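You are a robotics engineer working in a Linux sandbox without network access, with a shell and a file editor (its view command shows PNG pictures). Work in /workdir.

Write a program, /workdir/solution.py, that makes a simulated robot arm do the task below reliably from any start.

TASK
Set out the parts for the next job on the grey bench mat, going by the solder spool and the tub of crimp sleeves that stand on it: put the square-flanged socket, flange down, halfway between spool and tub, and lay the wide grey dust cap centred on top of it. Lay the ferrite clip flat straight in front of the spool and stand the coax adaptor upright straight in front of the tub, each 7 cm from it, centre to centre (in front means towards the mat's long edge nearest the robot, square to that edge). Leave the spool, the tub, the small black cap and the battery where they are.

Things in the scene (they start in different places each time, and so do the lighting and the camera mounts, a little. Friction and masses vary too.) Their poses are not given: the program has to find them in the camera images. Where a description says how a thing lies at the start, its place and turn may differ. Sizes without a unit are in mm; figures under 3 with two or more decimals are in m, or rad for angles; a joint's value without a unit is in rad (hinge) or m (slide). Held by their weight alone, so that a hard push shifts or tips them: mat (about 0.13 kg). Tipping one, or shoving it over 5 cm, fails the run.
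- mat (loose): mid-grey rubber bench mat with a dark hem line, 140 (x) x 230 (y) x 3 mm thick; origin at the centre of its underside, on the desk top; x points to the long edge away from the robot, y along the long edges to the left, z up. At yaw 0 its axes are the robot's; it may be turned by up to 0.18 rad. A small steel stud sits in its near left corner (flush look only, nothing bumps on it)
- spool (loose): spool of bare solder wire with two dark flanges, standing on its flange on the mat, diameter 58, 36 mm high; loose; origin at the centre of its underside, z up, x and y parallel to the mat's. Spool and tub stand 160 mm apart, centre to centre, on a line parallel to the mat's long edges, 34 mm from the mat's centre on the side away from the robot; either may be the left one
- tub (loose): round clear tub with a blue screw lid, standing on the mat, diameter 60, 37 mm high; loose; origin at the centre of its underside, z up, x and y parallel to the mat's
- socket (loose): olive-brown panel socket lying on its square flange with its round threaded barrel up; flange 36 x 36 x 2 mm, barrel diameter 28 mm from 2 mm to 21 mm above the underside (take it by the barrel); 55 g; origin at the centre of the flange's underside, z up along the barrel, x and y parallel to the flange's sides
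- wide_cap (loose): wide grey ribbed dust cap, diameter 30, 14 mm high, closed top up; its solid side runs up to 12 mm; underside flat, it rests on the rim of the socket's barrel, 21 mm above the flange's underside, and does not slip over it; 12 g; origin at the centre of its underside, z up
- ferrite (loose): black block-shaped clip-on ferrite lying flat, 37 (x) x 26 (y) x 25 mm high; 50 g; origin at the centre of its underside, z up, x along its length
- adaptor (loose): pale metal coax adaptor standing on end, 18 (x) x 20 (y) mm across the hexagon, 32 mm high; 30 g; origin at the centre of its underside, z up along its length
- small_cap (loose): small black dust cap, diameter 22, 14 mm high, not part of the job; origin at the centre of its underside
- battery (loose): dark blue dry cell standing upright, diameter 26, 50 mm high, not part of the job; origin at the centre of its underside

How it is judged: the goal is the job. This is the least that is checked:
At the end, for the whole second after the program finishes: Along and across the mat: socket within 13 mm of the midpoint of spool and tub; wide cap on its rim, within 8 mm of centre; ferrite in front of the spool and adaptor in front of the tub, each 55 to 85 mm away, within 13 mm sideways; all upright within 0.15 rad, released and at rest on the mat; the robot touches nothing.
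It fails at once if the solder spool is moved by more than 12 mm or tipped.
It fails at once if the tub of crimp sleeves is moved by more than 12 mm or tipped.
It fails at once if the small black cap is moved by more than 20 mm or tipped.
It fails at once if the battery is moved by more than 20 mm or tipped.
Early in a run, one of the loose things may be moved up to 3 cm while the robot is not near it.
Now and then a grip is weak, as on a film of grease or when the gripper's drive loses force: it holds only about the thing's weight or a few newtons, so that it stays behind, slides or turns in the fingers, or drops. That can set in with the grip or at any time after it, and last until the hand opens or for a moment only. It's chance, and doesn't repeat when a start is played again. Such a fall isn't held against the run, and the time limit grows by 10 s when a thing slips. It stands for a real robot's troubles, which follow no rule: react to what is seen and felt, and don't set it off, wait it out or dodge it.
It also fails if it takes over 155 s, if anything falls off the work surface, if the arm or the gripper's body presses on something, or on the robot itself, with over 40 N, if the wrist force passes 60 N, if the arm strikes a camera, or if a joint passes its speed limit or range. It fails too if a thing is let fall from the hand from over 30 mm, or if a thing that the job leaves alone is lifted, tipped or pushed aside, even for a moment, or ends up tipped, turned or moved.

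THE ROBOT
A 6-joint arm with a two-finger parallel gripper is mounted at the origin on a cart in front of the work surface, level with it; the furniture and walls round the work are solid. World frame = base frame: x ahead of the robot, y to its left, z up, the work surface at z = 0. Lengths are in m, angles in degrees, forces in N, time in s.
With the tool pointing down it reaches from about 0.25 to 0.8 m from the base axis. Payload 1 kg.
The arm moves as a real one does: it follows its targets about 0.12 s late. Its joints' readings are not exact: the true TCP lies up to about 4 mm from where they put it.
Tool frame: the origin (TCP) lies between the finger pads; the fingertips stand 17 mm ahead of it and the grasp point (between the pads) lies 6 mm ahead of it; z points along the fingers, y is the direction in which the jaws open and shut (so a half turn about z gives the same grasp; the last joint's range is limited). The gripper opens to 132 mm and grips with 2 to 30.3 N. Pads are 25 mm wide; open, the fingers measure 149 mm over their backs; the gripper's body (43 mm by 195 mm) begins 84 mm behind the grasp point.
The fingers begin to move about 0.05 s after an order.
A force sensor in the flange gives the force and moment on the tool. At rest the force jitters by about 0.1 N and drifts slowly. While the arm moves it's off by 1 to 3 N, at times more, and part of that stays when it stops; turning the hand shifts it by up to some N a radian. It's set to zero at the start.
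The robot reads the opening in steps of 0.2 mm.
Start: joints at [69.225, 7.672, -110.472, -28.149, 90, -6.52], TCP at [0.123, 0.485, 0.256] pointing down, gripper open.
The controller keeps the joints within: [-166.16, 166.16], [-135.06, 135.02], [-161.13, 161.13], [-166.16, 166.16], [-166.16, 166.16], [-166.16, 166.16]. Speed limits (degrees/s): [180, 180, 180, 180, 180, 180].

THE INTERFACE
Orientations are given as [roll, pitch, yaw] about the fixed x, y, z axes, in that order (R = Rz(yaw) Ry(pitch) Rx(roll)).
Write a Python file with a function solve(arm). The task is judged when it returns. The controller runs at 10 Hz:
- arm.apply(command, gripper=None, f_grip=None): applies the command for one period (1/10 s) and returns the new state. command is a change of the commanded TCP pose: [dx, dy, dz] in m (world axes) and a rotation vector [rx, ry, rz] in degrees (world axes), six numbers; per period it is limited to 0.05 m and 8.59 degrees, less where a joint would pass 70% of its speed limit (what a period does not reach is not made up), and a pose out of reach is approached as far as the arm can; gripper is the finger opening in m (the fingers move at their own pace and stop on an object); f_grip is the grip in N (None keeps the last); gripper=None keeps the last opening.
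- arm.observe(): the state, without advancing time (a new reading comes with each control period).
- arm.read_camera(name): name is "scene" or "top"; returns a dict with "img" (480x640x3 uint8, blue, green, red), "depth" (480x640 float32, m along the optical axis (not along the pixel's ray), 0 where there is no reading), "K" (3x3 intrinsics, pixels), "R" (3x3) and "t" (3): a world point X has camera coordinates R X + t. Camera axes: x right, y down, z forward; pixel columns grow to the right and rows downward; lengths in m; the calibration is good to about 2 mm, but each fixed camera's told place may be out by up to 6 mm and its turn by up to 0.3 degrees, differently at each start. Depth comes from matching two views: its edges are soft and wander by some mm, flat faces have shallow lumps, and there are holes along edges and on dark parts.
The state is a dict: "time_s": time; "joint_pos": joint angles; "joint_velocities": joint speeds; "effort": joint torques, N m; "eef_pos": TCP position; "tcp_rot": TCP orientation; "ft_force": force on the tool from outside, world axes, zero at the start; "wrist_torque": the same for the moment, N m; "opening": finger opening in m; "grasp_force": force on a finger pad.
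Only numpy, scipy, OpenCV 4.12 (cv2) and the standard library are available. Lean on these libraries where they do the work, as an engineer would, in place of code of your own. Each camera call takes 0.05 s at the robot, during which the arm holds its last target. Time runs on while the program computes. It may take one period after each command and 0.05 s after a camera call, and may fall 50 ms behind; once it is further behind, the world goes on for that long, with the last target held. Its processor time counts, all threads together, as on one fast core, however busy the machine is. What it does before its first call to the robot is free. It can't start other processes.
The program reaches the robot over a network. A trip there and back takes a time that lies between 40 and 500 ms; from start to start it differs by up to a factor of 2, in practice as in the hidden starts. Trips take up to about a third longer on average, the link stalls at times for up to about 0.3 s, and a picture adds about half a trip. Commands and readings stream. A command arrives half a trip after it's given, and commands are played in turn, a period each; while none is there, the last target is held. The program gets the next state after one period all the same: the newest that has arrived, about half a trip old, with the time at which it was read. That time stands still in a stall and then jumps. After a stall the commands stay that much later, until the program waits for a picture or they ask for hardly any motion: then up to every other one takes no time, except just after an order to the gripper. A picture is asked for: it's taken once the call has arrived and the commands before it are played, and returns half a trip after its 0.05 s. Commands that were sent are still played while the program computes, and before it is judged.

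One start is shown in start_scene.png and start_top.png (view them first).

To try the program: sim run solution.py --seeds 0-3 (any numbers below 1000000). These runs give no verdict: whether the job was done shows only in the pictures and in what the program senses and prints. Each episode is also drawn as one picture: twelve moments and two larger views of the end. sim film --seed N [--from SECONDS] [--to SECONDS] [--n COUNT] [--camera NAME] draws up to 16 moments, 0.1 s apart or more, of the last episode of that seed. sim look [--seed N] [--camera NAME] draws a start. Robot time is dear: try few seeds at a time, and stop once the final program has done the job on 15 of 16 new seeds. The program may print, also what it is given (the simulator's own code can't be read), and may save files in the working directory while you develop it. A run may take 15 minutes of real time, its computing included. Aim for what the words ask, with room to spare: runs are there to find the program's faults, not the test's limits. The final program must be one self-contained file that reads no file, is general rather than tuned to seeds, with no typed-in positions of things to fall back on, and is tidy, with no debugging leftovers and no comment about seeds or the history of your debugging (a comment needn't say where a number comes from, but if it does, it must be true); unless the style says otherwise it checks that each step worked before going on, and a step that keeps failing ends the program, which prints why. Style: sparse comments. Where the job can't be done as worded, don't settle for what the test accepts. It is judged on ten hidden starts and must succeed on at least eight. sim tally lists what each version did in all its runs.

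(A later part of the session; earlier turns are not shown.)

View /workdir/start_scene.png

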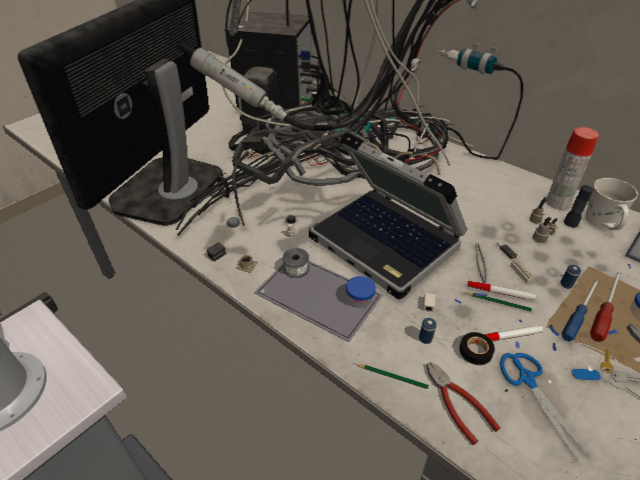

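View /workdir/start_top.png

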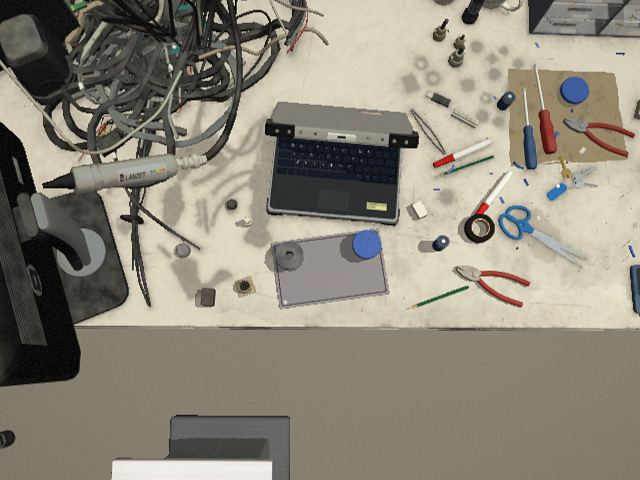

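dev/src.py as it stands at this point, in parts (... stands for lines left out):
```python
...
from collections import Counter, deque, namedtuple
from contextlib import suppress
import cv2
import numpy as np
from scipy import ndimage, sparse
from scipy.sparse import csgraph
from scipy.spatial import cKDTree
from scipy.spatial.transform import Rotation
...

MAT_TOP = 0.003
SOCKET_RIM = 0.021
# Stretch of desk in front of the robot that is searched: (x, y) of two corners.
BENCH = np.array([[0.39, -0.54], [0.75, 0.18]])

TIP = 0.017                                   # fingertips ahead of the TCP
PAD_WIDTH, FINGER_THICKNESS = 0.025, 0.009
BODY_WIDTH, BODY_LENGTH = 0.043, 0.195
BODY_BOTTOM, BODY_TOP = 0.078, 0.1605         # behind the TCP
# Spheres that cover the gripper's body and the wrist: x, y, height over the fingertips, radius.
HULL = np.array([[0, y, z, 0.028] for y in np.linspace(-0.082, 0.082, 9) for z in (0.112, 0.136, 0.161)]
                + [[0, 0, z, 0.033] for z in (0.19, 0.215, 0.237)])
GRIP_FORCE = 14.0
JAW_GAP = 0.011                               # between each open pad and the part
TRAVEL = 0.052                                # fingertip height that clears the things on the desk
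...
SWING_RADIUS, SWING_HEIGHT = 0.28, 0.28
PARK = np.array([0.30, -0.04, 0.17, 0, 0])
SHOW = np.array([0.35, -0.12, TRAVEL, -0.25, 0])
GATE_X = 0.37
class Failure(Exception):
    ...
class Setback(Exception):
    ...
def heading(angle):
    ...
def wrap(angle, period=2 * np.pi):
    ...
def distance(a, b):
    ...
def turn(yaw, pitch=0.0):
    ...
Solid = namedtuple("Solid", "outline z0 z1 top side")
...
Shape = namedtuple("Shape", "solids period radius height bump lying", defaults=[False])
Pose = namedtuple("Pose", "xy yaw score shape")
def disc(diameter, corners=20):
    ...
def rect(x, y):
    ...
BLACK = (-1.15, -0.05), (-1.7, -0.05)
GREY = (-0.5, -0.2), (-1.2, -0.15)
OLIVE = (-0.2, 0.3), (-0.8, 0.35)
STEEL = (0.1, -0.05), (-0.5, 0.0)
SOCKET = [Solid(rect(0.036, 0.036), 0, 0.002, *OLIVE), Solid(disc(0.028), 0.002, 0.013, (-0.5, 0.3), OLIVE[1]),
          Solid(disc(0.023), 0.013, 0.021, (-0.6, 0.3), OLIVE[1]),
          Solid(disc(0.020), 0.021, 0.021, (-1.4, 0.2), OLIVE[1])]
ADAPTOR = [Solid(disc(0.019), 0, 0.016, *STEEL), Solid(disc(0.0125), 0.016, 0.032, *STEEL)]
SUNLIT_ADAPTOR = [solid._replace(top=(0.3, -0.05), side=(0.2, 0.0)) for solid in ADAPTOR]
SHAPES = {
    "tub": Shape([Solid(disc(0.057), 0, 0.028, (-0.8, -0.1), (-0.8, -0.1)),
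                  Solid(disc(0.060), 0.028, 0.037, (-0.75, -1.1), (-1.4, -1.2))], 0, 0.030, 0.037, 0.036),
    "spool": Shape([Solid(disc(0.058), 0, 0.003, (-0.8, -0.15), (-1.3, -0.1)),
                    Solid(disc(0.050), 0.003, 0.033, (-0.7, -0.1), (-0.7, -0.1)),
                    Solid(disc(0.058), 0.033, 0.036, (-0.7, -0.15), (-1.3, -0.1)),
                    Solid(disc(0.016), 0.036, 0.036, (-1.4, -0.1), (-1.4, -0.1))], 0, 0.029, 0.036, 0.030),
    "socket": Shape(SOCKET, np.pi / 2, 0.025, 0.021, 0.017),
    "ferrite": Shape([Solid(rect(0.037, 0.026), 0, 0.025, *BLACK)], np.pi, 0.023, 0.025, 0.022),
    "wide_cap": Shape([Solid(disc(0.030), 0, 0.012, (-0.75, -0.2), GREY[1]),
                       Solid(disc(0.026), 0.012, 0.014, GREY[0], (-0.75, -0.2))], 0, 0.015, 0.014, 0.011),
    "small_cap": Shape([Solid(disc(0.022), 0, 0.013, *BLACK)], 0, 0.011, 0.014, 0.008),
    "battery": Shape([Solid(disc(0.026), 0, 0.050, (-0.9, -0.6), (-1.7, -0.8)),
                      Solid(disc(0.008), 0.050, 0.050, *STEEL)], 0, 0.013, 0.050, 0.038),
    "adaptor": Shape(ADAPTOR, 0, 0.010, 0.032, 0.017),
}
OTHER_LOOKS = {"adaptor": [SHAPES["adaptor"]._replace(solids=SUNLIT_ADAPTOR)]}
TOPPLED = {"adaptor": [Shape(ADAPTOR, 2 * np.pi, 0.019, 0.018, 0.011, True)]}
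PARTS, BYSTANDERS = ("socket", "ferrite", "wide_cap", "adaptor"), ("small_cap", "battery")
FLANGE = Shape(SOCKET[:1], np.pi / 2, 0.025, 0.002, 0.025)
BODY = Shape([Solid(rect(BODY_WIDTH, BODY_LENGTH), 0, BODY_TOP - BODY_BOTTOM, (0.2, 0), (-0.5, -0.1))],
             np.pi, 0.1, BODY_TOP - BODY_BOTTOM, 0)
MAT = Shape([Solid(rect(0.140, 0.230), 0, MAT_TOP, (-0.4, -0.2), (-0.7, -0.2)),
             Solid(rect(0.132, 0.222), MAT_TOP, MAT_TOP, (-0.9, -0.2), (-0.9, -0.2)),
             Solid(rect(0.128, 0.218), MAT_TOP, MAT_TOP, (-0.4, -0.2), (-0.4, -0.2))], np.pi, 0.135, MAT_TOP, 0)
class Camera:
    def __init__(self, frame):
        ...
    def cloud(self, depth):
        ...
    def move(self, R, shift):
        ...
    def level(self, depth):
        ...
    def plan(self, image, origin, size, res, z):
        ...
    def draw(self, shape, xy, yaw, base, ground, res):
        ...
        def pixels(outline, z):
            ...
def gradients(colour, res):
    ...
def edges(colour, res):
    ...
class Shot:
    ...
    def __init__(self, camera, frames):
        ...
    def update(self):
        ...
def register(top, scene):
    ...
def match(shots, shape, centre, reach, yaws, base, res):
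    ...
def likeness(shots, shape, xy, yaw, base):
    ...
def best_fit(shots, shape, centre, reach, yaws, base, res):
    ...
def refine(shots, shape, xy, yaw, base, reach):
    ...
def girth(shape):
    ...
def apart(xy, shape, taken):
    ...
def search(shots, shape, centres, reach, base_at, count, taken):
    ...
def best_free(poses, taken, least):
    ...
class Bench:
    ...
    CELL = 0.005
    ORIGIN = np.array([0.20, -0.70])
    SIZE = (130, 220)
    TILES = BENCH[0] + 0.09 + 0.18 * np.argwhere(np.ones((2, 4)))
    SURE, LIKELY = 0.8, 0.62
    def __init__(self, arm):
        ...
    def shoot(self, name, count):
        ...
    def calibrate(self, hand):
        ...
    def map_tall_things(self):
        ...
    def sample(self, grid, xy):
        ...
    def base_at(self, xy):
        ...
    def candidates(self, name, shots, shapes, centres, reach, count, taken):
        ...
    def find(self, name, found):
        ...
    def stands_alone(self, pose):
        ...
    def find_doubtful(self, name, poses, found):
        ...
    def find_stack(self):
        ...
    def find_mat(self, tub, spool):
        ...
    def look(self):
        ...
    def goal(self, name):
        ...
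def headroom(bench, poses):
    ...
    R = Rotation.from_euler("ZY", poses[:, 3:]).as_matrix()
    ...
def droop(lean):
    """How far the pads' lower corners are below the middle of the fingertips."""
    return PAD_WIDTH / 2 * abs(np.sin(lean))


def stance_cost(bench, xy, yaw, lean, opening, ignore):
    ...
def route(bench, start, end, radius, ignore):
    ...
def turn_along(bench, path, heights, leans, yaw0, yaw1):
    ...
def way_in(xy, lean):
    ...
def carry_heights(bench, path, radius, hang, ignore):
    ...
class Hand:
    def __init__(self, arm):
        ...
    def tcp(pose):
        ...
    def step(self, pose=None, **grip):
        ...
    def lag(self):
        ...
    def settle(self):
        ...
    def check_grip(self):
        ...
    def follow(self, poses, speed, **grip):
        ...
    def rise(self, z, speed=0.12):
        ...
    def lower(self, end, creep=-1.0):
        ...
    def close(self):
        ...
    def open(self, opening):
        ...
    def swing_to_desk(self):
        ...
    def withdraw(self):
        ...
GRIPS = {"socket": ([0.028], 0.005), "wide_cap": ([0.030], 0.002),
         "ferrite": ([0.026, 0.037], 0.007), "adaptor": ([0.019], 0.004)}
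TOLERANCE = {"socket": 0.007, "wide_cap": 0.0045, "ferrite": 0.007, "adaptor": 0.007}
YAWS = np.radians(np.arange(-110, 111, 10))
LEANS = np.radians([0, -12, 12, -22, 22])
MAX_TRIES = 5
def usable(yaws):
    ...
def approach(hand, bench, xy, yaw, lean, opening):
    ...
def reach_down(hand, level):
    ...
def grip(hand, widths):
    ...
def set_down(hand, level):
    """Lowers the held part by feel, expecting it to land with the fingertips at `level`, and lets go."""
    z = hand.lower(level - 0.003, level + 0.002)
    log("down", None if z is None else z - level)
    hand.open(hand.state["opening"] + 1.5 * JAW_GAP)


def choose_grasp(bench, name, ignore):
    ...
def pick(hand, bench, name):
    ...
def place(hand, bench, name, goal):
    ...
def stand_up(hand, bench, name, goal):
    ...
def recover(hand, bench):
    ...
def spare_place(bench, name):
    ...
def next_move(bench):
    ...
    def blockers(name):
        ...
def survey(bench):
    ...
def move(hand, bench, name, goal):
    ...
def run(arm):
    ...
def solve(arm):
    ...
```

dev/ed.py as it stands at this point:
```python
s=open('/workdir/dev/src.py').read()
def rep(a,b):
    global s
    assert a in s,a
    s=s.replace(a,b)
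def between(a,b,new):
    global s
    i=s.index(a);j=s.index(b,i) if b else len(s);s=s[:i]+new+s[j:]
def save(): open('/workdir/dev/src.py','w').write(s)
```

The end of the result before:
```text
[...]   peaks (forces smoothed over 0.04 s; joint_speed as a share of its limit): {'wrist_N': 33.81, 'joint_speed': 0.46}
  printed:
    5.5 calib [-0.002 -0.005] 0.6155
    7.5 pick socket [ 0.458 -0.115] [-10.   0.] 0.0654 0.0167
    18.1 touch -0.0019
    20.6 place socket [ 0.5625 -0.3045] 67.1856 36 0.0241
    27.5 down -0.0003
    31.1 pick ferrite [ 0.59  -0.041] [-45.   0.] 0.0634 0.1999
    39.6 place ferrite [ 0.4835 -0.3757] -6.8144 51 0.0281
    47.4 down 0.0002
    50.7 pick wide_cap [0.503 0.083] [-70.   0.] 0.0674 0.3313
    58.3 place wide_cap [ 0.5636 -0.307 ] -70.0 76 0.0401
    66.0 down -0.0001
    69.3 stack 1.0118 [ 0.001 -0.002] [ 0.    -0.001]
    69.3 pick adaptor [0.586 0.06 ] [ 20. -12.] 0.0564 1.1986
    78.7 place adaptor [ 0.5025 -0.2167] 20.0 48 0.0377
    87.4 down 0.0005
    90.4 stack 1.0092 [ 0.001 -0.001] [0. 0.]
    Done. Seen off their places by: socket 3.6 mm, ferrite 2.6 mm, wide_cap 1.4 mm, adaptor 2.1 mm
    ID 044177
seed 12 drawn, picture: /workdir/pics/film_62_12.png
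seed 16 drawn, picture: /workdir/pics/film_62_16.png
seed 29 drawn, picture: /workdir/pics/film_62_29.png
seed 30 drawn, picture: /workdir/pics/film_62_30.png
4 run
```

```bash
cd /workdir/dev; python - <<'E'
from ed import *
rep("PAD_WIDTH, FINGER_THICKNESS = 0.025, 0.009","PAD_WIDTH, TIP_WIDTH, FINGER_THICKNESS = 0.025, 0.018, 0.009")
rep('''"""How far the pads' lower corners are below the middle of the fingertips."""
    return PAD_WIDTH''','''"""How far the fingertips' lower corners are below their middle."""
    return TIP_WIDTH''')
rep('''    z = hand.lower(level - 0.003, level + 0.002)
    log("down", None if z is None else z - level)
''','''    hand.lower(level - 0.003, level + 0.002)
''')
save()
E
cat > fin.py <<'E'
import re
L=[l for l in open('/workdir/dev/src.py') if not re.match(r'\s*(log\(|trace\(|hook\(|DEBUG\.|finally: dump|if toppled: log)',l)]
open('/workdir/solution.py','w').write(''.join(L))
E
python fin.py; cd ..; python -m pyflakes solution.py 2>&1 | head; awk 'length>120' solution.py; cat solution.py | head -c 29000
```

```bash
cd /workdir; tail -c +29001 solution.py
```

```text
"""Sets out socket, dust cap, ferrite and adaptor on the bench mat. Units: m, rad, N, s."""
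from collections import Counter, deque, namedtuple
from contextlib import suppress

import cv2
import numpy as np
from scipy import ndimage, sparse
from scipy.sparse import csgraph
from scipy.spatial import cKDTree
from scipy.spatial.transform import Rotation

cv2.setNumThreads(1)

MAT_TOP = 0.003
SOCKET_RIM = 0.021
# Stretch of desk in front of the robot that is searched: (x, y) of two corners.
BENCH = np.array([[0.39, -0.54], [0.75, 0.18]])

TIP = 0.017                                   # fingertips ahead of the TCP
PAD_WIDTH, TIP_WIDTH, FINGER_THICKNESS = 0.025, 0.018, 0.009
BODY_WIDTH, BODY_LENGTH = 0.043, 0.195
BODY_BOTTOM, BODY_TOP = 0.078, 0.1605         # behind the TCP
# Spheres that cover the gripper's body and the wrist: x, y, height over the fingertips, radius.
HULL = np.array([[0, y, z, 0.028] for y in np.linspace(-0.082, 0.082, 9) for z in (0.112, 0.136, 0.161)]
                + [[0, 0, z, 0.033] for z in (0.19, 0.215, 0.237)])
GRIP_FORCE = 14.0
JAW_GAP = 0.011                               # between each open pad and the part
TRAVEL = 0.052                                # fingertip height that clears the things on the desk
# Hand poses are [x, y, fingertip height, yaw, pitch]. These are all short of the desk.
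SWING_RADIUS, SWING_HEIGHT = 0.28, 0.28
PARK = np.array([0.30, -0.04, 0.17, 0, 0])
SHOW = np.array([0.35, -0.12, TRAVEL, -0.25, 0])
GATE_X = 0.37


class Failure(Exception):
    """The job cannot go on."""


class Setback(Exception):
    """A step went wrong and may be tried again."""


def heading(angle):
    return np.array([np.cos(angle), np.sin(angle)])


def wrap(angle, period=2 * np.pi):
    return (angle + period / 2) % period - period / 2


def distance(a, b):
    return np.linalg.norm(np.subtract(a, b), axis=-1)


def turn(yaw, pitch=0.0):
    return Rotation.from_euler("ZY", [yaw, pitch]).as_matrix()


# ---------------------------------------------------------------- shapes

# A solid is an upright prism. Its colours are (log brightness, log red/blue) relative to the desk.
Solid = namedtuple("Solid", "outline z0 z1 top side")
# period: yaw after which it looks the same (0 if round); bump: height that the soft depth shows.
Shape = namedtuple("Shape", "solids period radius height bump lying", defaults=[False])
Pose = namedtuple("Pose", "xy yaw score shape")


def disc(diameter, corners=20):
    return diameter / 2 * heading(np.arange(corners) * 2 * np.pi / corners).T


def rect(x, y):
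    return np.array([[x, y], [-x, y], [-x, -y], [x, -y]]) / 2


BLACK = (-1.15, -0.05), (-1.7, -0.05)
GREY = (-0.5, -0.2), (-1.2, -0.15)
OLIVE = (-0.2, 0.3), (-0.8, 0.35)
STEEL = (0.1, -0.05), (-0.5, 0.0)
SOCKET = [Solid(rect(0.036, 0.036), 0, 0.002, *OLIVE), Solid(disc(0.028), 0.002, 0.013, (-0.5, 0.3), OLIVE[1]),
          Solid(disc(0.023), 0.013, 0.021, (-0.6, 0.3), OLIVE[1]),
          Solid(disc(0.020), 0.021, 0.021, (-1.4, 0.2), OLIVE[1])]
ADAPTOR = [Solid(disc(0.019), 0, 0.016, *STEEL), Solid(disc(0.0125), 0.016, 0.032, *STEEL)]
SUNLIT_ADAPTOR = [solid._replace(top=(0.3, -0.05), side=(0.2, 0.0)) for solid in ADAPTOR]
SHAPES = {
    "tub": Shape([Solid(disc(0.057), 0, 0.028, (-0.8, -0.1), (-0.8, -0.1)),
                  Solid(disc(0.060), 0.028, 0.037, (-0.75, -1.1), (-1.4, -1.2))], 0, 0.030, 0.037, 0.036),
    "spool": Shape([Solid(disc(0.058), 0, 0.003, (-0.8, -0.15), (-1.3, -0.1)),
                    Solid(disc(0.050), 0.003, 0.033, (-0.7, -0.1), (-0.7, -0.1)),
                    Solid(disc(0.058), 0.033, 0.036, (-0.7, -0.15), (-1.3, -0.1)),
                    Solid(disc(0.016), 0.036, 0.036, (-1.4, -0.1), (-1.4, -0.1))], 0, 0.029, 0.036, 0.030),
    "socket": Shape(SOCKET, np.pi / 2, 0.025, 0.021, 0.017),
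    "ferrite": Shape([Solid(rect(0.037, 0.026), 0, 0.025, *BLACK)], np.pi, 0.023, 0.025, 0.022),
    "wide_cap": Shape([Solid(disc(0.030), 0, 0.012, (-0.75, -0.2), GREY[1]),
                       Solid(disc(0.026), 0.012, 0.014, GREY[0], (-0.75, -0.2))], 0, 0.015, 0.014, 0.011),
    "small_cap": Shape([Solid(disc(0.022), 0, 0.013, *BLACK)], 0, 0.011, 0.014, 0.008),
    "battery": Shape([Solid(disc(0.026), 0, 0.050, (-0.9, -0.6), (-1.7, -0.8)),
                      Solid(disc(0.008), 0.050, 0.050, *STEEL)], 0, 0.013, 0.050, 0.038),
    "adaptor": Shape(ADAPTOR, 0, 0.010, 0.032, 0.017),
}
OTHER_LOOKS = {"adaptor": [SHAPES["adaptor"]._replace(solids=SUNLIT_ADAPTOR)]}
TOPPLED = {"adaptor": [Shape(ADAPTOR, 2 * np.pi, 0.019, 0.018, 0.011, True)]}
PARTS, BYSTANDERS = ("socket", "ferrite", "wide_cap", "adaptor"), ("small_cap", "battery")
FLANGE = Shape(SOCKET[:1], np.pi / 2, 0.025, 0.002, 0.025)
BODY = Shape([Solid(rect(BODY_WIDTH, BODY_LENGTH), 0, BODY_TOP - BODY_BOTTOM, (0.2, 0), (-0.5, -0.1))],
             np.pi, 0.1, BODY_TOP - BODY_BOTTOM, 0)
MAT = Shape([Solid(rect(0.140, 0.230), 0, MAT_TOP, (-0.4, -0.2), (-0.7, -0.2)),
             Solid(rect(0.132, 0.222), MAT_TOP, MAT_TOP, (-0.9, -0.2), (-0.9, -0.2)),
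             Solid(rect(0.128, 0.218), MAT_TOP, MAT_TOP, (-0.4, -0.2), (-0.4, -0.2))], np.pi, 0.135, MAT_TOP, 0)


# ---------------------------------------------------------------- vision

class Camera:
    def __init__(self, frame):
        self.K, self.R = frame["K"], frame["R"]
        self.centre = -self.R.T @ frame["t"]
        v, u = np.indices(frame["depth"].shape)
        self.rays = (np.dstack([u, v, np.ones_like(u)]) @ np.linalg.inv(self.K).T).astype(np.float32)

    def cloud(self, depth):
        return cv2.transform(self.rays * depth[..., None], np.c_[self.R.T, self.centre])

    def move(self, R, shift):
        """Applies X -> R X + shift to all that this camera reports."""
        self.R, self.centre = self.R @ R.T, R @ self.centre + shift

    def level(self, depth):
        """Puts the desk, as this camera sees it, at z = 0."""
        p = self.cloud(depth)[::3, ::3].reshape(-1, 3).astype(float)
        p = p[(abs(p[:, 2]) < 0.02) & np.all((p[:, :2] > BENCH[0] - [0, 0.2]) & (p[:, :2] < BENCH[1] + [0.3, 0]), 1)]
        A, flat = np.c_[p[:, :2], np.ones(len(p))], abs(p[:, 2] - np.median(p[:, 2])) < 0.008
        for limit in (0.006, 0.004, 0.003, 0.003):
            plane = np.linalg.lstsq(A[flat], p[flat, 2], rcond=None)[0]
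            flat = abs(A @ plane - p[:, 2]) < limit
        pivot = np.r_[BENCH.mean(0), 0]
        R = Rotation.from_rotvec([-plane[1], plane[0], 0]).as_matrix()
        self.move(R, pivot - R @ (pivot + [0, 0, plane @ [*pivot[:2], 1]]))

    def plan(self, image, origin, size, res, z):
        """The image as seen on the level z: rows run along x and columns along y, from origin."""
        grid = np.array([[0, res, origin[0]], [res, 0, origin[1]], [0, 0, z]]) - np.outer(self.centre, [0, 0, 1])
        return cv2.warpPerspective(image, self.K @ self.R @ grid, (int(size[1]), int(size[0])),
                                   flags=cv2.INTER_LINEAR | cv2.WARP_INVERSE_MAP, borderMode=cv2.BORDER_REPLICATE)

    def draw(self, shape, xy, yaw, base, ground, res):
        """The shape as plan() would show it at its mid height: brightness, tint and coverage."""
        eye = self.centre - [*xy, base]
        level = shape.height / 2
        lean = np.hypot(*eye[:2]) / eye[2]
        half = int((shape.radius + lean * level + 0.004) / res)
        canvas = np.full((6 * half + 3, 6 * half + 3, 3), (*ground, 0), np.float32)
        R = turn(yaw, np.pi / 2 if shape.lying else 0)
        origin = R @ [0, 0, -shape.solids[-1].z1 / 2] + [0, 0, level] if shape.lying else np.zeros(3)

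        def pixels(outline, z):
            p = np.c_[outline, np.full(len(outline), z)] @ R.T + origin - eye
            flat = eye[:2] + p[:, :2] * (level - eye[2]) / p[:, 2:]
            return np.rint((flat[:, ::-1] / res * 3 + 3 * half + 1) * 16).astype(np.int32)

        for solid in shape.solids:
            low, high = pixels(solid.outline, solid.z0), pixels(solid.outline, solid.z1)
            cv2.fillConvexPoly(canvas, cv2.convexHull(np.r_[low, high]), (*solid.side, 1), shift=4)
            if shape.lying:
                strip = solid.outline[solid.outline[:, 0] < 0.7 * solid.outline[:, 0].min()]
                high = cv2.convexHull(np.r_[pixels(strip, solid.z0), pixels(strip, solid.z1)])
            cv2.fillConvexPoly(canvas, high, (*solid.top, 1), shift=4)
        canvas = cv2.resize(canvas, (2 * half + 1,) * 2, interpolation=cv2.INTER_AREA)
        return cv2.GaussianBlur(canvas, (0, 0), 0.0009 / res)


def gradients(colour, res):
    """Brightness and tint gradients per 2 mm, and their joint length."""
    g = np.dstack([cv2.Sobel(colour, cv2.CV_32F, dx, 1 - dx, scale=0.00025 / res) for dx in (0, 1)])
    return g, np.sqrt(np.einsum("ijk,ijk->ij", g, g))[..., None]


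def edges(colour, res):
    g, length = gradients(colour, res)
    return g / np.sqrt(length ** 2 + np.float32(0.08 ** 2))


class Shot:
    """The mean of some frames from one camera."""

    def __init__(self, camera, frames):
        self.camera = camera
        depths = np.array([f["depth"] for f in frames])
        self.depth = depths.sum(0) / np.maximum((depths > 0).sum(0), 1).astype(np.float32)
        self.image = np.mean([f["img"] for f in frames], 0, dtype=np.float32)
        self.update()

    def update(self):
        self.points = self.camera.cloud(self.depth)
        valid = (self.depth > 0).astype(np.float32)
        z = np.clip(self.points[..., 2], -0.05, 0.08)
        self.height = cv2.GaussianBlur(z * valid, (0, 0), 1.3) / (cv2.GaussianBlur(valid, (0, 0), 1.3) + 1e-4)
        p = self.points[::4, ::4]
        desk = (abs(p[..., 2]) < 0.004) & np.all((p[..., :2] > BENCH[0]) & (p[..., :2] < BENCH[1]), 2)
        samples = self.image[::4, ::4][desk]
        low, high = np.percentile(samples.sum(1), [45, 85])
        white = samples[(samples.sum(1) >= low) & (samples.sum(1) <= high)].mean(0)
        log = np.log(self.image / white + 0.03) - np.float32(np.log(1.03))
        self.colour = np.dstack([log.mean(2), log[..., 2] - log[..., 0]])


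def register(top, scene):
    """Shifts and turns the scene camera until both cameras agree on the marks on the desk."""
    res = 0.002
    size = (BENCH[1] - BENCH[0]) / res
    for blur in (2.5, 1.2):
        tones, flat = [], True
        for shot in (top, scene):
            tone = shot.camera.plan(shot.colour, BENCH[0], size, res, 0.0005)[..., 0]
            height = shot.camera.plan(shot.height, BENCH[0], size, res, 0)
            flat = flat & (abs(height) < 0.008) & (tone > -0.9)
            tones.append(cv2.GaussianBlur(tone, (0, 0), blur) - cv2.GaussianBlur(tone, (0, 0), 3 * blur))
        mask = ndimage.binary_erosion(flat, iterations=7).astype(np.uint8)
        warp = cv2.findTransformECC(tones[0], tones[1], np.eye(2, 3, dtype=np.float32), cv2.MOTION_EUCLIDEAN,
                                    (cv2.TERM_CRITERIA_COUNT | cv2.TERM_CRITERIA_EPS, 40, 1e-4), mask, 1)[1]
        back = cv2.invertAffineTransform(warp).astype(float)
        R = turn(np.arctan2(back[0, 1], back[0, 0]))
        scene.camera.move(R, np.r_[back[::-1, 2] * res + BENCH[0] - R[:2, :2] @ BENCH[0], 0])
    scene.update()


def match(shots, shape, centre, reach, yaws, base, res):
    """How well the shape's edges fit both pictures, for each yaw and each place within reach of centre."""
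    n = int(reach / res)
    total = np.zeros((len(yaws), 2 * n + 1, 2 * n + 1), np.float32)
    for shot in shots:
        ground = np.median(shot.camera.plan(shot.colour, centre - 0.04, (16, 16), 0.005, base), (0, 1))
        ground = np.clip(ground, (-0.5, -0.25), (0, 0.1)) * (base > 0)
        seen = None
        for layer, yaw in zip(total, yaws):
            g, length = gradients(shot.camera.draw(shape, centre, yaw, base, ground, res)[..., :2].copy(), res)
            g /= length + np.float32(0.15)
            if seen is None:
                half = n + len(g) // 2
                seen = edges(shot.camera.plan(shot.colour, centre - half * res, (2 * half + 1,) * 2, res,
                                              base + shape.height / 2), res)
            layer += cv2.matchTemplate(seen, g, cv2.TM_CCORR) / np.linalg.norm(g, axis=2).sum()
    return total / len(shots), centre - n * res


def likeness(shots, shape, xy, yaw, base):
    """Agreement in colour and in height, each from 0 to 1."""
    res, colour, bump = 0.0015, [], []
    for shot in shots:
        drawn = shot.camera.draw(shape, xy, yaw, base, (0, 0), res)
        seen = shot.camera.plan(shot.colour, xy - len(drawn) // 2 * res, drawn.shape, res, base + shape.height / 2)
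        error = (seen - drawn[..., :2])[drawn[..., 2] > 0.9] / (0.35, 0.18)
        colour.append(np.exp(-0.5 * (error ** 2).sum(1)).mean())
        bump.append(shot.camera.plan(shot.height, xy - 0.004, (3, 3), 0.004, base + 0.8 * shape.height).mean() - base)
    return np.mean(colour), np.mean(bump)


def best_fit(shots, shape, centre, reach, yaws, base, res):
    fit, origin = match(shots, shape, centre, reach, yaws, base, res)
    k, *cell = np.unravel_index(fit.argmax(), fit.shape)
    return Pose(origin + res * np.array(cell), yaws[k], fit.max(), shape)


def refine(shots, shape, xy, yaw, base, reach):
    yaws = yaw + np.radians(np.arange(-12, 13, 3) if shape.period else [0])
    pose = best_fit(shots, shape, xy, reach, yaws, base, 0.001)
    colour, bump = likeness(shots, shape, pose.xy, pose.yaw, base)
    return pose._replace(score=pose.score + 0.5 * colour - 30 * max(0, abs(bump - shape.bump) - 0.005))


def girth(shape):
    """Radius without any thin flange at the foot."""
    return shape.radius if shape.lying else max(distance(s.outline, 0).max() for s in shape.solids if s.z1 > 0.005)


def apart(xy, shape, taken):
    return all(distance(xy, other.xy) > 0.85 * (girth(shape) + girth(other.shape)) for other in taken.values())


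def search(shots, shape, centres, reach, base_at, count, taken):
    """The best few poses of a shape within reach of any of the centres, off the poses already taken."""
    res, peaks = 0.002, []
    yaws = np.arange(0, shape.period or 0.1, np.pi / 10)
    for centre in centres:
        fit, origin = match(shots, shape, centre, reach, yaws, base_at(centre), res)
        best = fit.max(0)
        bump = np.mean([s.camera.plan(s.height, origin, best.shape, res, 0.8 * shape.height) for s in shots], 0)
        best *= np.clip(np.minimum(bump / (0.5 * shape.bump), (shape.bump + 0.025 - bump) / 0.015), 0, 1)
        for cell in np.argwhere((best == ndimage.maximum_filter(best, 9)) & (best > 0.1)):
            peaks.append((best[tuple(cell)], origin + res * cell, yaws[fit[:, cell[0], cell[1]].argmax()]))
    poses = []
    for _, xy, yaw in sorted(peaks, key=lambda peak: -peak[0]):
        if len(poses) < count and apart(xy, shape, taken) and all(distance(xy, pose.xy) > 0.012 for pose in poses):
            # An oblong shape may fit nearly as well when turned by half its period.
            turns = [0, shape.period / 2] if shape.period >= np.pi else [0]
            poses.append(max((refine(shots, shape, xy, yaw + extra, base_at(xy), 0.008) for extra in turns),
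                             key=lambda pose: pose.score))
    return poses


def best_free(poses, taken, least):
    """The best of the poses that scores at least `least` and overlaps none of those taken, if there is one."""
    free = [pose for pose in poses if pose.score >= least and apart(pose.xy, pose.shape, taken)]
    return max(free, key=lambda pose: pose.score, default=None)


class Bench:
    """What the cameras know about the desk: the things, the mat and the obstacles."""
    CELL = 0.005
    ORIGIN = np.array([0.20, -0.70])
    SIZE = (130, 220)
    TILES = BENCH[0] + 0.09 + 0.18 * np.argwhere(np.ones((2, 4)))
    SURE, LIKELY = 0.8, 0.62

    def __init__(self, arm):
        self.arm, self.cameras = arm, {}
        self.things, self.mat, self.capped = {}, None, False
        self.handled, self.parts_centre = set(), None
        self.cells = self.ORIGIN + self.CELL * np.moveaxis(np.indices(self.SIZE), 0, -1)
        self.shots = [self.shoot(name, 3) for name in ("top", "scene")]
        for shot in self.shots:
            shot.camera.level(shot.depth)
            shot.update()
        register(*self.shots)
        self.fixtures = self.shots

    def shoot(self, name, count):
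        frames = [self.arm.read_camera(name) for _ in range(count)]
        if name not in self.cameras:
            self.cameras[name] = Camera(frames[0])
        return Shot(self.cameras[name], frames)

    def calibrate(self, hand):
        """Shifts both cameras so that they see the gripper's body where the arm says it is."""
        shot = self.shoot("top", 2)
        xyz = hand.state["eef_pos"]
        seen = best_fit([shot], BODY, xyz[:2], 0.025, hand.pose[3:4], xyz[2] + BODY_BOTTOM, 0.001)
        if seen.score < 0.2:
            raise Failure("the top camera does not see the gripper where it should be")
        for camera in self.cameras.values():
            camera.move(np.eye(3), np.r_[xyz[:2] - seen.xy, 0])
        self.map_tall_things()

    def map_tall_things(self):
        """Maps what stands or hangs as high as the gripper's body, from the pictures taken at the start."""
        points = []
        for shot in self.fixtures:
            smooth = cv2.morphologyEx(shot.depth, cv2.MORPH_GRADIENT, np.ones((3, 3))) < 0.022
            # A surface is given some thickness behind what is seen of it.
            points += [shot.camera.cloud(shot.depth + behind)[smooth & (shot.depth > 0)] for behind in (0, 0.015)]
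        points = np.vstack(points)
        cells = np.rint((points - [*self.ORIGIN, 0]) / self.CELL).astype(int)
        cells = cells[np.all((cells >= (0, 0, 17)) & (cells < (*self.SIZE, 80)), 1)]
        filled = np.zeros((*self.SIZE, 80), np.float32)
        filled[tuple(cells.T)] = 1
        filled = (filled > 0) & (ndimage.uniform_filter(filled, 5) * 125 > 5.5)
        self.tall = cKDTree(np.argwhere(filled) * self.CELL + [*self.ORIGIN, 0])
        self.room = ndimage.distance_transform_edt(~filled.any(2)) * self.CELL

    def sample(self, grid, xy):
        index = np.moveaxis((xy - self.ORIGIN) / self.CELL, -1, 0)
        return ndimage.map_coordinates(grid, index, order=1, mode="nearest")

    def base_at(self, xy):
        if self.mat is None:
            return 0.0
        return MAT_TOP * np.all(abs((xy - self.mat.xy) @ turn(self.mat.yaw)[:2, :2]) < (0.070, 0.115))

    def candidates(self, name, shots, shapes, centres, reach, count, taken):
        base_at = (lambda xy: MAT_TOP) if name in ("tub", "spool") else self.base_at
        return [pose for shape in shapes for pose in search(shots, shape, centres, reach, base_at, count, taken)]

    def find(self, name, found):
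        """Poses of a thing on places not yet taken: near its last place if it is clearly there, or else anywhere."""
        shapes, poses = [SHAPES[name]] + OTHER_LOOKS.get(name, []), []
        if name in self.things:
            toppled = TOPPLED.get(name, []) if name in self.handled else []
            poses = self.candidates(name, self.shots, shapes + toppled, [self.things[name].xy],
                                    0.08 if toppled else 0.05, 2, found)
        if not best_free(poses, found, self.SURE):
            poses += self.candidates(name, self.shots, shapes, self.TILES, 0.09, 4, found)
        return poses

    def stands_alone(self, pose):
        return np.percentile(self.sample(self.relief, pose.xy + disc(2 * pose.shape.radius + 0.024)), 85) < 0.01

    def find_doubtful(self, name, poses, found):
        """Weighs further evidence for a part that is half hidden or badly lit."""
        shapes = [SHAPES[name]] + OTHER_LOOKS.get(name, [])
        tiles = self.TILES[distance(self.TILES, self.parts_centre) < 0.25]
        poses = poses + self.candidates(name, self.shots, shapes, tiles, 0.09, 12, found)
        poses = [pose._replace(score=pose.score + 0.15 * self.stands_alone(pose)) for pose in poses]
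        # The scene camera sees under cables, which add to the height that is seen.
        covered = SHAPES[name]._replace(bump=SHAPES[name].bump + 0.005)
        poses += [pose._replace(score=pose.score - 0.1)
                  for pose in self.candidates(name, self.shots[1:], [covered], tiles, 0.09, 8, found)]
        last = self.things.get(name)
        return [pose for pose in poses
                if distance(pose.xy, self.parts_centre) < 0.25 or last and distance(pose.xy, last.xy) < 0.1]

    def find_stack(self):
        """The socket and the cap, if the cap is seen on the socket."""
        if "wide_cap" not in self.handled:
            return {}
        socket, cap = self.things["socket"], self.things["wide_cap"]
        base = self.base_at(socket.xy)
        cap = refine(self.shots, cap.shape._replace(bump=0.006), socket.xy, 0, base + SOCKET_RIM, 0.012)
        flange = best_fit(self.shots[:1], FLANGE, socket.xy, 0.008, socket.yaw + np.radians([-4, 0, 4]), base, 0.001)
        if cap.score < 0.45:
            return {}
        return {"socket": socket._replace(xy=flange.xy), "wide_cap": cap._replace(shape=SHAPES["wide_cap"])}

    def find_mat(self, tub, spool):
        along = (tub.xy - spool.xy) * np.sign(tub.xy[1] - spool.xy[1])
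        yaw = np.arctan2(-along[0], along[1])
        centre = (tub.xy + spool.xy) / 2 - 0.034 * heading(yaw)
        if self.mat is None or distance(centre, self.mat.xy) > 0.004:
            rough = best_fit(self.shots, MAT, centre, 0.02, yaw + np.linspace(-0.21, 0.21, 15), 0, 0.002)
            self.mat = best_fit(self.shots, MAT, rough.xy, 0.004, rough.yaw + np.linspace(-0.02, 0.02, 5), 0, 0.002)
            if self.mat.score < 0.25:
                raise Failure("no mat is seen under the spool and the tub")

    def look(self):
        """Finds all the things anew and returns the names of those that the job needs but are not seen."""
        self.shots = [self.shoot(name, 2) for name in self.cameras]
        top = self.shots[0]
        self.relief = top.camera.plan(top.height, self.ORIGIN, self.SIZE, self.CELL, 0.02)
        self.desk = top.camera.plan(top.height, self.ORIGIN, self.SIZE, self.CELL, 0) > -0.015
        found = self.find_stack()
        self.capped = bool(found)
        for name in ("tub", "spool"):
            pose = best_free(self.find(name, found), found, self.LIKELY)
            if not pose:
                return [name]
            found[name] = pose
        self.find_mat(found["tub"], found["spool"])

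        # Things that are clearly seen claim their places before the doubtful ones are weighed.
        doubtful = {}
        for name in [name for name in PARTS + BYSTANDERS if name not in found]:
            poses = self.find(name, found)
            if pose := best_free(poses, found, self.SURE):
                found[name] = pose
            else:
                doubtful[name] = poses
        if self.parts_centre is None:
            self.parts_centre = np.mean([found[name].xy for name in PARTS if name in found] or [self.mat.xy], 0)
        for name, poses in doubtful.items():
            poses = self.find_doubtful(name, poses, found) if name in PARTS else filter(self.stands_alone, poses)
            if pose := best_free(poses, found, self.LIKELY):
                found[name] = pose
        self.things.update(found)

        # What hangs high above the desk hides it, and counts as low clutter.
        self.clutter = np.where(self.relief > 0.07, 0.02, self.relief)
        for pose in found.values():
            self.clutter[distance(self.cells, pose.xy) < pose.shape.radius + 0.008] = 0
        return [name for name in PARTS if name not in found]

    def goal(self, name):
        spool, tub = self.things["spool"].xy, self.things["tub"].xy
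        forward = -0.070 * heading(self.mat.yaw)
        return {"socket": (spool + tub) / 2, "wide_cap": self.things["socket"].xy,
                "ferrite": spool + forward, "adaptor": tub + forward}[name]


# ---------------------------------------------------------------- planning

def headroom(bench, poses):
    """Least gap between the gripper's body or the wrist and any tall thing, over some hand poses."""
    poses = np.array(poses)
    R = Rotation.from_euler("ZY", poses[:, 3:]).as_matrix()
    centres = poses[:, None, :3] + HULL[:, :3] @ R.transpose(0, 2, 1)
    return (bench.tall.query(centres, distance_upper_bound=0.1)[0] - HULL[:, 3]).min()


def droop(lean):
    """How far the fingertips' lower corners are below their middle."""
    return TIP_WIDTH / 2 * abs(np.sin(lean))


def stance_cost(bench, xy, yaw, lean, opening, ignore):
    """How cramped the open hand is when it stands at xy; infinite if it would touch a thing that it must not."""
    across, along = np.meshgrid(np.linspace(-0.5, 0.5, 5)[:, None] * PAD_WIDTH + [0, 0.035 * np.tan(lean)],
                                np.outer((-1, 1), opening / 2 + np.array([-JAW_GAP, 0, FINGER_THICKNESS])))
    fingers = xy + np.c_[across.ravel(), along.ravel()] @ turn(yaw)[:2, :2].T
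    gaps = {name: distance(fingers, pose.xy).min() - pose.shape.radius
            for name, pose in bench.things.items() if name not in ignore}
    room = headroom(bench, [[*xy, z, yaw, lean] for z in (0.005, 0.03, TRAVEL + 0.005)])
    clutter = np.maximum(bench.sample(bench.clutter, fingers) - 0.008, 0).mean()
    if room < 0.005 or min(gap for name, gap in gaps.items() if name not in PARTS) < 0.003:
        return np.inf
    return 150 * max(0, 0.02 - min(gaps.values())) + 150 * max(0, 0.03 - room) + 60 * clutter


def route(bench, start, end, radius, ignore):
    """A smooth way across the desk that keeps a held part of this radius off other things and off the edge."""
    bulky = ndimage.binary_opening(bench.clutter > 0.022, np.ones((7, 7)))
    gap = ndimage.distance_transform_edt(~bulky) * bench.CELL
    for name, pose in bench.things.items():
        if name not in ignore:
            gap = np.minimum(gap, distance(bench.cells, pose.xy) - girth(pose.shape))
    edge = ndimage.distance_transform_edt(bench.desk) * bench.CELL
    cost = (1 + 20 * (gap < radius + 0.005) + 200 * np.clip(radius + 0.025 - gap, 0, None)
            + 150 * np.clip(0.06 - edge, 0, None) + 100 * np.clip(0.1 - bench.room, 0, None)).ravel()
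    index = np.arange(cost.size).reshape(bench.SIZE)
    here = index[2:-2, 2:-2].ravel()
    steps = [(0, 1), (1, 0), (1, 1), (1, -1), (1, 2), (2, 1), (1, -2), (2, -1)]
    there = [here + i * bench.SIZE[1] + j for i, j in steps]
    weights = [(cost[here] + cost[to]) * np.hypot(*step) for to, step in zip(there, steps)]
    graph = sparse.csr_matrix((np.hstack(weights), (np.tile(here, len(steps)), np.hstack(there))), (cost.size,) * 2)
    first, last = (index[tuple(np.rint((xy - bench.ORIGIN) / bench.CELL).astype(int))] for xy in (start, end))
    towards_end = csgraph.dijkstra(graph, directed=False, indices=last, return_predecessors=True)[1]
    nodes = [first]
    while nodes[-1] != last:
        nodes.append(towards_end[nodes[-1]])
    path = np.vstack([start, bench.cells.reshape(-1, 2)[nodes[1:-1]], end])
    path[1:-1] = ndimage.gaussian_filter1d(path, 1.2, axis=0, mode="nearest")[1:-1]
    return path


def turn_along(bench, path, heights, leans, yaw0, yaw1):
    """Hand poses for a path, turning on the stretch that leaves the most room."""
    s = np.linspace(0, 1, len(path))
    options = [np.c_[path, heights + 0 * s, yaw0 + (yaw1 - yaw0) * np.clip((s - a) / (b - a), 0, 1), leans + 0 * s]
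               for a, b in ((0, 1), (0.4, 1), (0, 0.6), (0.75, 1), (0, 0.25))]
    poses = max(options, key=lambda poses: min(headroom(bench, poses), 0.025))
    if headroom(bench, poses) < 0.003:
        raise Setback("the way is too narrow for the hand")
    return poses


def way_in(xy, lean):
    """The straight way from the desk's edge to xy. The lean grows along it, since near the base there is no room."""
    path = np.linspace([GATE_X, min(xy[1], PARK[1])], xy, 12)
    gone = distance(path, path[0])
    return path, lean * np.clip(gone / np.clip(gone[-1], 1e-6, 0.16), 0, 1)


def carry_heights(bench, path, radius, hang, ignore):
    """Fingertip heights that keep the part clear even if it slides down until it hangs by `hang`."""
    floor = np.full(len(path), MAT_TOP)
    for name, pose in bench.things.items():
        if name not in ignore:
            near = distance(path, pose.xy) < radius + girth(pose.shape) + 0.004
            floor[near] = np.maximum(floor[near], pose.shape.height + MAT_TOP + 0.002)
    return (floor - 0.7 * distance(path[:, None], path)).max(1) + hang + 0.002


# ---------------------------------------------------------------- motion

class Hand:
    def __init__(self, arm):
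        self.arm, self.state = arm, arm.observe()
        self.pose = np.r_[self.state["eef_pos"] - [0, 0, TIP], np.radians(self.state["tcp_rot"][2]), 0]
        self.desk_z = 0.0         # fingertip height, by the arm's readings, at which the desk is felt
        self.
```

```text
desk_felt = False
        self.held = None          # the opening on the part that is held
        self.last_held_at = None
        self.forces = deque([self.state["ft_force"]], 6)

    @staticmethod
    def tcp(pose):
        R = turn(*pose[3:])
        return pose[:3] + TIP * R[:, 2], R

    def step(self, pose=None, **grip):
        pose = self.pose if pose is None else np.array(pose)
        (p0, R0), (p1, R1) = self.tcp(self.pose), self.tcp(pose)
        self.state = self.arm.apply(np.r_[p1 - p0, Rotation.from_matrix(R1 @ R0.T).as_rotvec(degrees=True)], **grip)
        self.pose = pose
        self.forces.append(self.state["ft_force"])
        if self.held:
            self.last_held_at = self.state["eef_pos"][:2]

    def lag(self):
        return self.state["eef_pos"] - self.tcp(self.pose)[0]

    def settle(self):
        """Waits until the arm stands still at its target."""
        for _ in range(25):
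            self.step()
            if np.linalg.norm(self.lag()) < 0.002 and abs(self.state["joint_velocities"]).max() < 1.5:
                return
        if np.linalg.norm(self.lag()) > 0.003:
            self.pose[:3] += self.lag()
            raise Setback("the arm did not reach its target")

    def check_grip(self):
        if self.held and self.state["opening"] < self.held - 0.004:
            raise Setback("the part slipped out of the fingers")

    def follow(self, poses, speed, **grip):
        poses = np.vstack([self.pose, poses])
        change = np.diff(poses, axis=0)
        periods = 10 * np.maximum(np.linalg.norm(change[:, :3], axis=1) / speed, abs(change[:, 3:]).max(1) / 1.1)
        times = np.r_[0, np.cumsum(periods + 1e-6)]
        ticks = np.linspace(0, times[-1], int(times[-1]) + 2)
        track = np.column_stack([np.interp(ticks, times, column) for column in poses.T])
        track = ndimage.uniform_filter1d(np.vstack([track, track[-1]]), 3, axis=0, mode="nearest")
        for i, pose in enumerate(track):
            self.step(pose, **grip)
            grip = {}
            self.check_grip()
            if distance(self.forces[-1], self.forces[0]) > 14:
                for back in track[max(0, i - 7):i][::-1]:
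                    self.step(back)
                self.settle()
                self.forces.clear()
                raise Setback("the hand ran into something")

    def rise(self, z, speed=0.12):
        self.follow([np.r_[self.pose[:2], z, self.pose[3:]]], speed)

    def lower(self, end, creep=-1.0):
        """Goes down by feel to the height `end`, very slowly below `creep`.

        Returns the height of the contact, from which the hand has eased off, or None if there was none."""
        self.settle()
        rest, dwell, heights = np.mean([force[2] for force in self.forces][-2:]), 0, []
        while dwell < 3:
            # Bounding the target's lead over the readings bounds the force, also when the link stalls.
            drop, lead, limit = (0.0016, 0.0043, 6) if self.pose[2] > creep else (0.0006, 0.0023, 3)
            target = np.clip(max(self.pose[2] + self.lag()[2] - lead, end), self.pose[2] - drop, self.pose[2])
            self.step(np.r_[self.pose[:2], target, self.pose[3:]])
            self.check_grip()
            heights.append(self.pose[2] + self.lag()[2])
            stuck = len(heights) > 15 and heights[-15] - heights[-1] < 0.0005
            if stuck or self.state["ft_force"][2] - rest > limit:
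                self.step(np.r_[self.pose[:2], heights[-1] + (0.001 if self.held else 0.007), self.pose[3:]])
                for _ in range(2 if self.held else 6):
                    self.step()
                self.forces.clear()
                return heights[-1]
            dwell += target <= end and self.lag()[2] < 0.002
        return None

    def close(self):
        for opening in np.arange(self.state["opening"], 0, -0.008):
            self.step(gripper=opening, f_grip=GRIP_FORCE)
            if self.state["grasp_force"] > 2:
                break
        self.step(gripper=0.0)
        openings = []
        while len(openings) < 15 and (len(openings) < 4 or np.ptp(openings[-3:]) > 0.0003):
            self.step()
            openings.append(self.state["opening"])
        return openings[-1]

    def open(self, opening):
        self.held = None
        self.step(gripper=opening)
        for _ in range(20):
            self.step()
            if abs(self.state["opening"] - opening) < 0.002:
                self.forces.clear()
                return
        raise Failure("the gripper does not open")

    def swing_to_desk(self):
        """Swings round close to the base, inside the tall things that overhang the desk."""
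        azimuths = np.linspace(np.arctan2(self.pose[1], self.pose[0]), 0, 12)
        self.follow([[*SWING_RADIUS * heading(a), SWING_HEIGHT, a, 0] for a in azimuths], 0.3, gripper=0.05)

    def withdraw(self):
        """Goes up and back to where the arm hides nothing from the cameras."""
        self.rise(max(self.pose[2] + 0.005, TRAVEL))
        level = [[*xy, *self.pose[2:4], lean] for xy, lean in zip(*way_in(self.pose[:2], self.pose[4]))]
        self.follow(level[::-1] + [np.r_[PARK[:3], np.clip(self.pose[3], -0.6, 0.6), 0]], 0.3)
        self.settle()


# ---------------------------------------------------------------- the job

# For each part: the widths by which it can be taken, and how far above its underside the fingertips grip.
GRIPS = {"socket": ([0.028], 0.005), "wide_cap": ([0.030], 0.002),
         "ferrite": ([0.026, 0.037], 0.007), "adaptor": ([0.019], 0.004)}
TOLERANCE = {"socket": 0.007, "wide_cap": 0.0045, "ferrite": 0.007, "adaptor": 0.007}
YAWS = np.radians(np.arange(-110, 111, 10))
LEANS = np.radians([0, -12, 12, -22, 22])
MAX_TRIES = 5


def usable(yaws):
    return [yaw for yaw in wrap(yaws) if abs(yaw) < YAWS[-1]]


def approach(hand, bench, xy, yaw, lean, opening):
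    path, leans = way_in(xy, lean)
    first_yaw = hand.pose[3] + np.clip(yaw - hand.pose[3], -0.6, 0.6)
    hand.follow(turn_along(bench, path, TRAVEL, leans, first_yaw, yaw), 0.25, gripper=opening)


def reach_down(hand, level):
    contact = hand.lower(level)
    if contact is not None:
        if contact > level + MAT_TOP:
            raise Setback("the fingertips came down on something")
        hand.lower(contact + 0.0015, contact + 0.004)
    hand.settle()


def grip(hand, widths):
    before = hand.state["opening"]
    for _ in range(3):
        opening = hand.close()
        fits = any(-0.004 < opening - width < 0.003 for width in widths)
        if fits and hand.state["grasp_force"] > GRIP_FORCE / 2:
            hand.held = opening
            return
        hand.open(before)
        if not fits:
            raise Setback(f"the fingers closed to {1000 * opening:.0f} mm, which is not its width")
    raise Setback("the grip stays weak")


def set_down(hand, level):
    """Lowers the held part by feel, expecting it to land with the fingertips at `level`, and lets go."""
    hand.lower(level - 0.003, level + 0.002)
    hand.open(hand.state["opening"] + 1.5 * JAW_GAP)


def choose_grasp(bench, name, ignore):
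    """Yaw, lean and opening. The hand leans only to keep its wrist off things overhead."""
    part, widths = bench.things[name], GRIPS[name][0]
    options = [(yaw, widths[0]) for yaw in YAWS]
    if part.shape.lying or len(widths) > 1:
        options = [(yaw, width) for k, width in enumerate(widths)
                   for yaw in usable(part.yaw + k * np.pi / 2 + np.array([0, np.pi]))]
    # The jaws open wider where there is room, in case the part is not quite where it was seen.
    cost, *grasp = min((stance_cost(bench, part.xy, yaw, lean, width + 2 * gap, ignore) + 0.5 * (gap == JAW_GAP)
                        + 0.3 * abs(yaw - bench.mat.yaw) + 5 * abs(lean) + 30 * (width - widths[0]),
                        yaw, lean, width + 2 * gap)
                       for yaw, width in options for lean in LEANS for gap in (JAW_GAP, 1.7 * JAW_GAP))
    if np.isinf(cost):
        raise Setback("there is no room for the hand round it")
    return grasp


def pick(hand, bench, name):
    part, (widths, tip) = bench.things[name], GRIPS[name]
    on_socket = name == "wide_cap" and bench.capped
    yaw, lean, opening = choose_grasp(bench, name, [name, "socket"] if on_socket else [name])
    approach(hand, bench, part.xy, yaw, lean, opening)
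    base = bench.base_at(part.xy) + SOCKET_RIM * on_socket + droop(lean)
    hand.rise(min(TRAVEL, base + hand.desk_z + part.shape.height + 0.006))
    if not hand.desk_felt:
        z = hand.lower(base - 0.007, base + 0.004)
        if z is None or z > base + 0.006:
            raise Setback("the fingertips did not find the desk beside it")
        hand.desk_z, hand.desk_felt = z - base, True
    reach_down(hand, base + hand.desk_z + tip)
    grip(hand, widths)


def place(hand, bench, name, goal):
    part, (start_yaw, lean) = bench.things[name], hand.pose[3:]
    on_socket = name == "wide_cap" and distance(goal, bench.things["socket"].xy) < 0.01
    ignore = [name, "socket"] if on_socket else [name]
    # A part with straight sides is set down square to the mat, a toppled one along it.
    square = start_yaw + bench.mat.yaw - part.yaw + np.arange(4) * np.pi / 2
    yaws = usable(square[1::2] if part.shape.lying else square) if part.shape.period else [start_yaw, *YAWS]
    cost, yaw = min((stance_cost(bench, goal, yaw, lean, hand.held + 1.5 * JAW_GAP, ignore)
                     + 0.3 * abs(yaw - start_yaw), yaw) for yaw in yaws)
    if np.isinf(cost):
        raise Setback("there is no room for the hand at its place")

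    radius = max(part.shape.radius, np.hypot(hand.held / 2 + FINGER_THICKNESS, PAD_WIDTH / 2))
    path = route(bench, hand.pose[:2], goal, radius, ignore)
    zero = hand.desk_z + droop(lean)
    heights = zero + carry_heights(bench, path, radius, part.shape.height, [name])
    poses = turn_along(bench, path, heights, lean, start_yaw, yaw)
    hand.rise(heights[0], 0.05)
    hand.follow(poses, 0.12)
    set_down(hand, zero + bench.base_at(goal) + SOCKET_RIM * on_socket + GRIPS[name][1])


def stand_up(hand, bench, name, goal):
    """Takes a toppled part with the hand leaning one way, and sets it down with the hand leaning the other."""
    part, width = bench.things[name], GRIPS[name][0][0]
    axis, floor = heading(part.yaw), bench.base_at(part.xy) + hand.desk_z
    yaw = wrap(part.yaw + np.pi / 2, np.pi) - np.pi / 2
    lean = np.pi / 4 * np.sign(axis @ heading(yaw))
    # The fingertips stay this far from the part's side and foot, so that the pads' corners clear the mat.
    from_side, from_foot = 0.0105, 0.013
    xy = part.xy + (from_foot - SHAPES[name].height / 2) * axis
    approach(hand, bench, xy, yaw, 0, width + 2 * JAW_GAP)
    hand.follow([[*xy, TRAVEL, yaw, lean], [*xy, floor + 0.032, yaw, lean]], 0.08)
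    reach_down(hand, floor + from_side)
    grip(hand, [width])
    hand.rise(floor + 0.03, 0.05)
    hand.follow([[*(goal - (from_side - width / 2) * axis), floor + 0.03, yaw, -lean]], 0.05)
    set_down(hand, floor + from_foot)


def recover(hand, bench):
    """Puts down whatever is still between the fingers."""
    was_held, hand.held = hand.held, None
    for _ in range(4):
        hand.step()
    if was_held and hand.state["opening"] > 0.005:
        hand.held = hand.state["opening"]
        with suppress(Setback):
            hand.lower(bench.base_at(hand.pose[:2]) + hand.desk_z + 0.002)
        hand.open(hand.state["opening"] + 1.5 * JAW_GAP)


def spare_place(bench, name):
    """The nearest clear spot that is off all the goals."""
    gap = ndimage.distance_transform_edt(bench.desk & (ndimage.median_filter(bench.clutter, 3) < 0.01)) * bench.CELL
    for xy in [bench.goal(part) for part in PARTS] + [pose.xy for pose in bench.things.values()]:
        gap = np.minimum(gap, distance(bench.cells, xy) - 0.03)
    off_hem = abs((bench.cells - bench.mat.xy) @ turn(bench.mat.yaw)[:2, :2]) - (0.070, 0.115)
    clear = (gap > 0.035) & (bench.room > 0.12) & (abs(off_hem.max(2)) > 0.025) & (distance(bench.cells, 0) < 0.7)
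    if not clear.any():
        raise Failure(f"there is nowhere to put the {name} aside")
    return min(bench.cells[clear], key=lambda xy: distance(xy, bench.things[name].xy))


def next_move(bench):
    """The part to move next and where to, or None when all are in place."""
    things = bench.things
    todo = [name for name in PARTS if things[name].shape.lying or name == "wide_cap" and not bench.capped
            or distance(things[name].xy, bench.goal(name)) > TOLERANCE[name]]
    if not todo:
        return None
    if "socket" in todo:
        if bench.capped:
            return "wide_cap", spare_place(bench, "wide_cap")
        todo.remove("wide_cap")

    def blockers(name):
        return [other for other in PARTS if other != name and (name, other) != ("wide_cap", "socket")
                and distance(things[other].xy, bench.goal(name)) < 0.05]

    # The place at the mat's entry is filled last, as it is on the way to the others.
    entry = min(("ferrite", "adaptor"), key=lambda name: distance(bench.goal(name), bench.parts_centre))
    todo.sort(key=lambda name: (name == entry, distance(things[name].xy, bench.mat.xy)))
    for name in todo:
        if not blockers(name):
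            return name, bench.goal(name)
    name = blockers(todo[0])[0]
    return name, spare_place(bench, name)


def survey(bench):
    for _ in range(3):
        missing = bench.look()
        if not missing:
            return
    raise Failure("cannot find the " + " or the ".join(missing))


def move(hand, bench, name, goal):
    part, hand.last_held_at = bench.things[name], None
    along_mat = abs(wrap(part.yaw - bench.mat.yaw - np.pi / 2, np.pi)) < 0.35
    try:
        if part.shape.lying and along_mat and distance(part.xy, bench.goal(name)) < 0.015:
            stand_up(hand, bench, name, goal)
        else:
            pick(hand, bench, name)
            place(hand, bench, name, goal)
    except Setback as setback:
        print(f"{name}: {setback}")
        recover(hand, bench)
    if hand.last_held_at is not None:
        bench.things[name] = part._replace(xy=hand.last_held_at)
        bench.handled.add(name)
    hand.withdraw()


def run(arm):
    hand, bench = Hand(arm), Bench(arm)
    hand.swing_to_desk()
    hand.follow([SHOW], 0.3)
    hand.settle()
    bench.calibrate(hand)
    hand.follow([PARK], 0.3)
    hand.settle()
    tries = Counter()
    while True:
        survey(bench)
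        step = next_move(bench)
        if step is None:
            return {name: distance(bench.things[name].xy, bench.goal(name)) for name in PARTS}
        name, goal = step
        tries[name] += 1
        if tries[name] > MAX_TRIES:
            raise Failure(f"the {name} is still not in place after {MAX_TRIES} tries")
        move(hand, bench, name, goal)


def solve(arm):
    try:
        errors = run(arm)
        print("Done. Seen off their places by:", ", ".join(f"{name} {1000 * e:.1f} mm" for name, e in errors.items()))
    except (Failure, Setback) as failure:
        print("Stopped:", failure)
```

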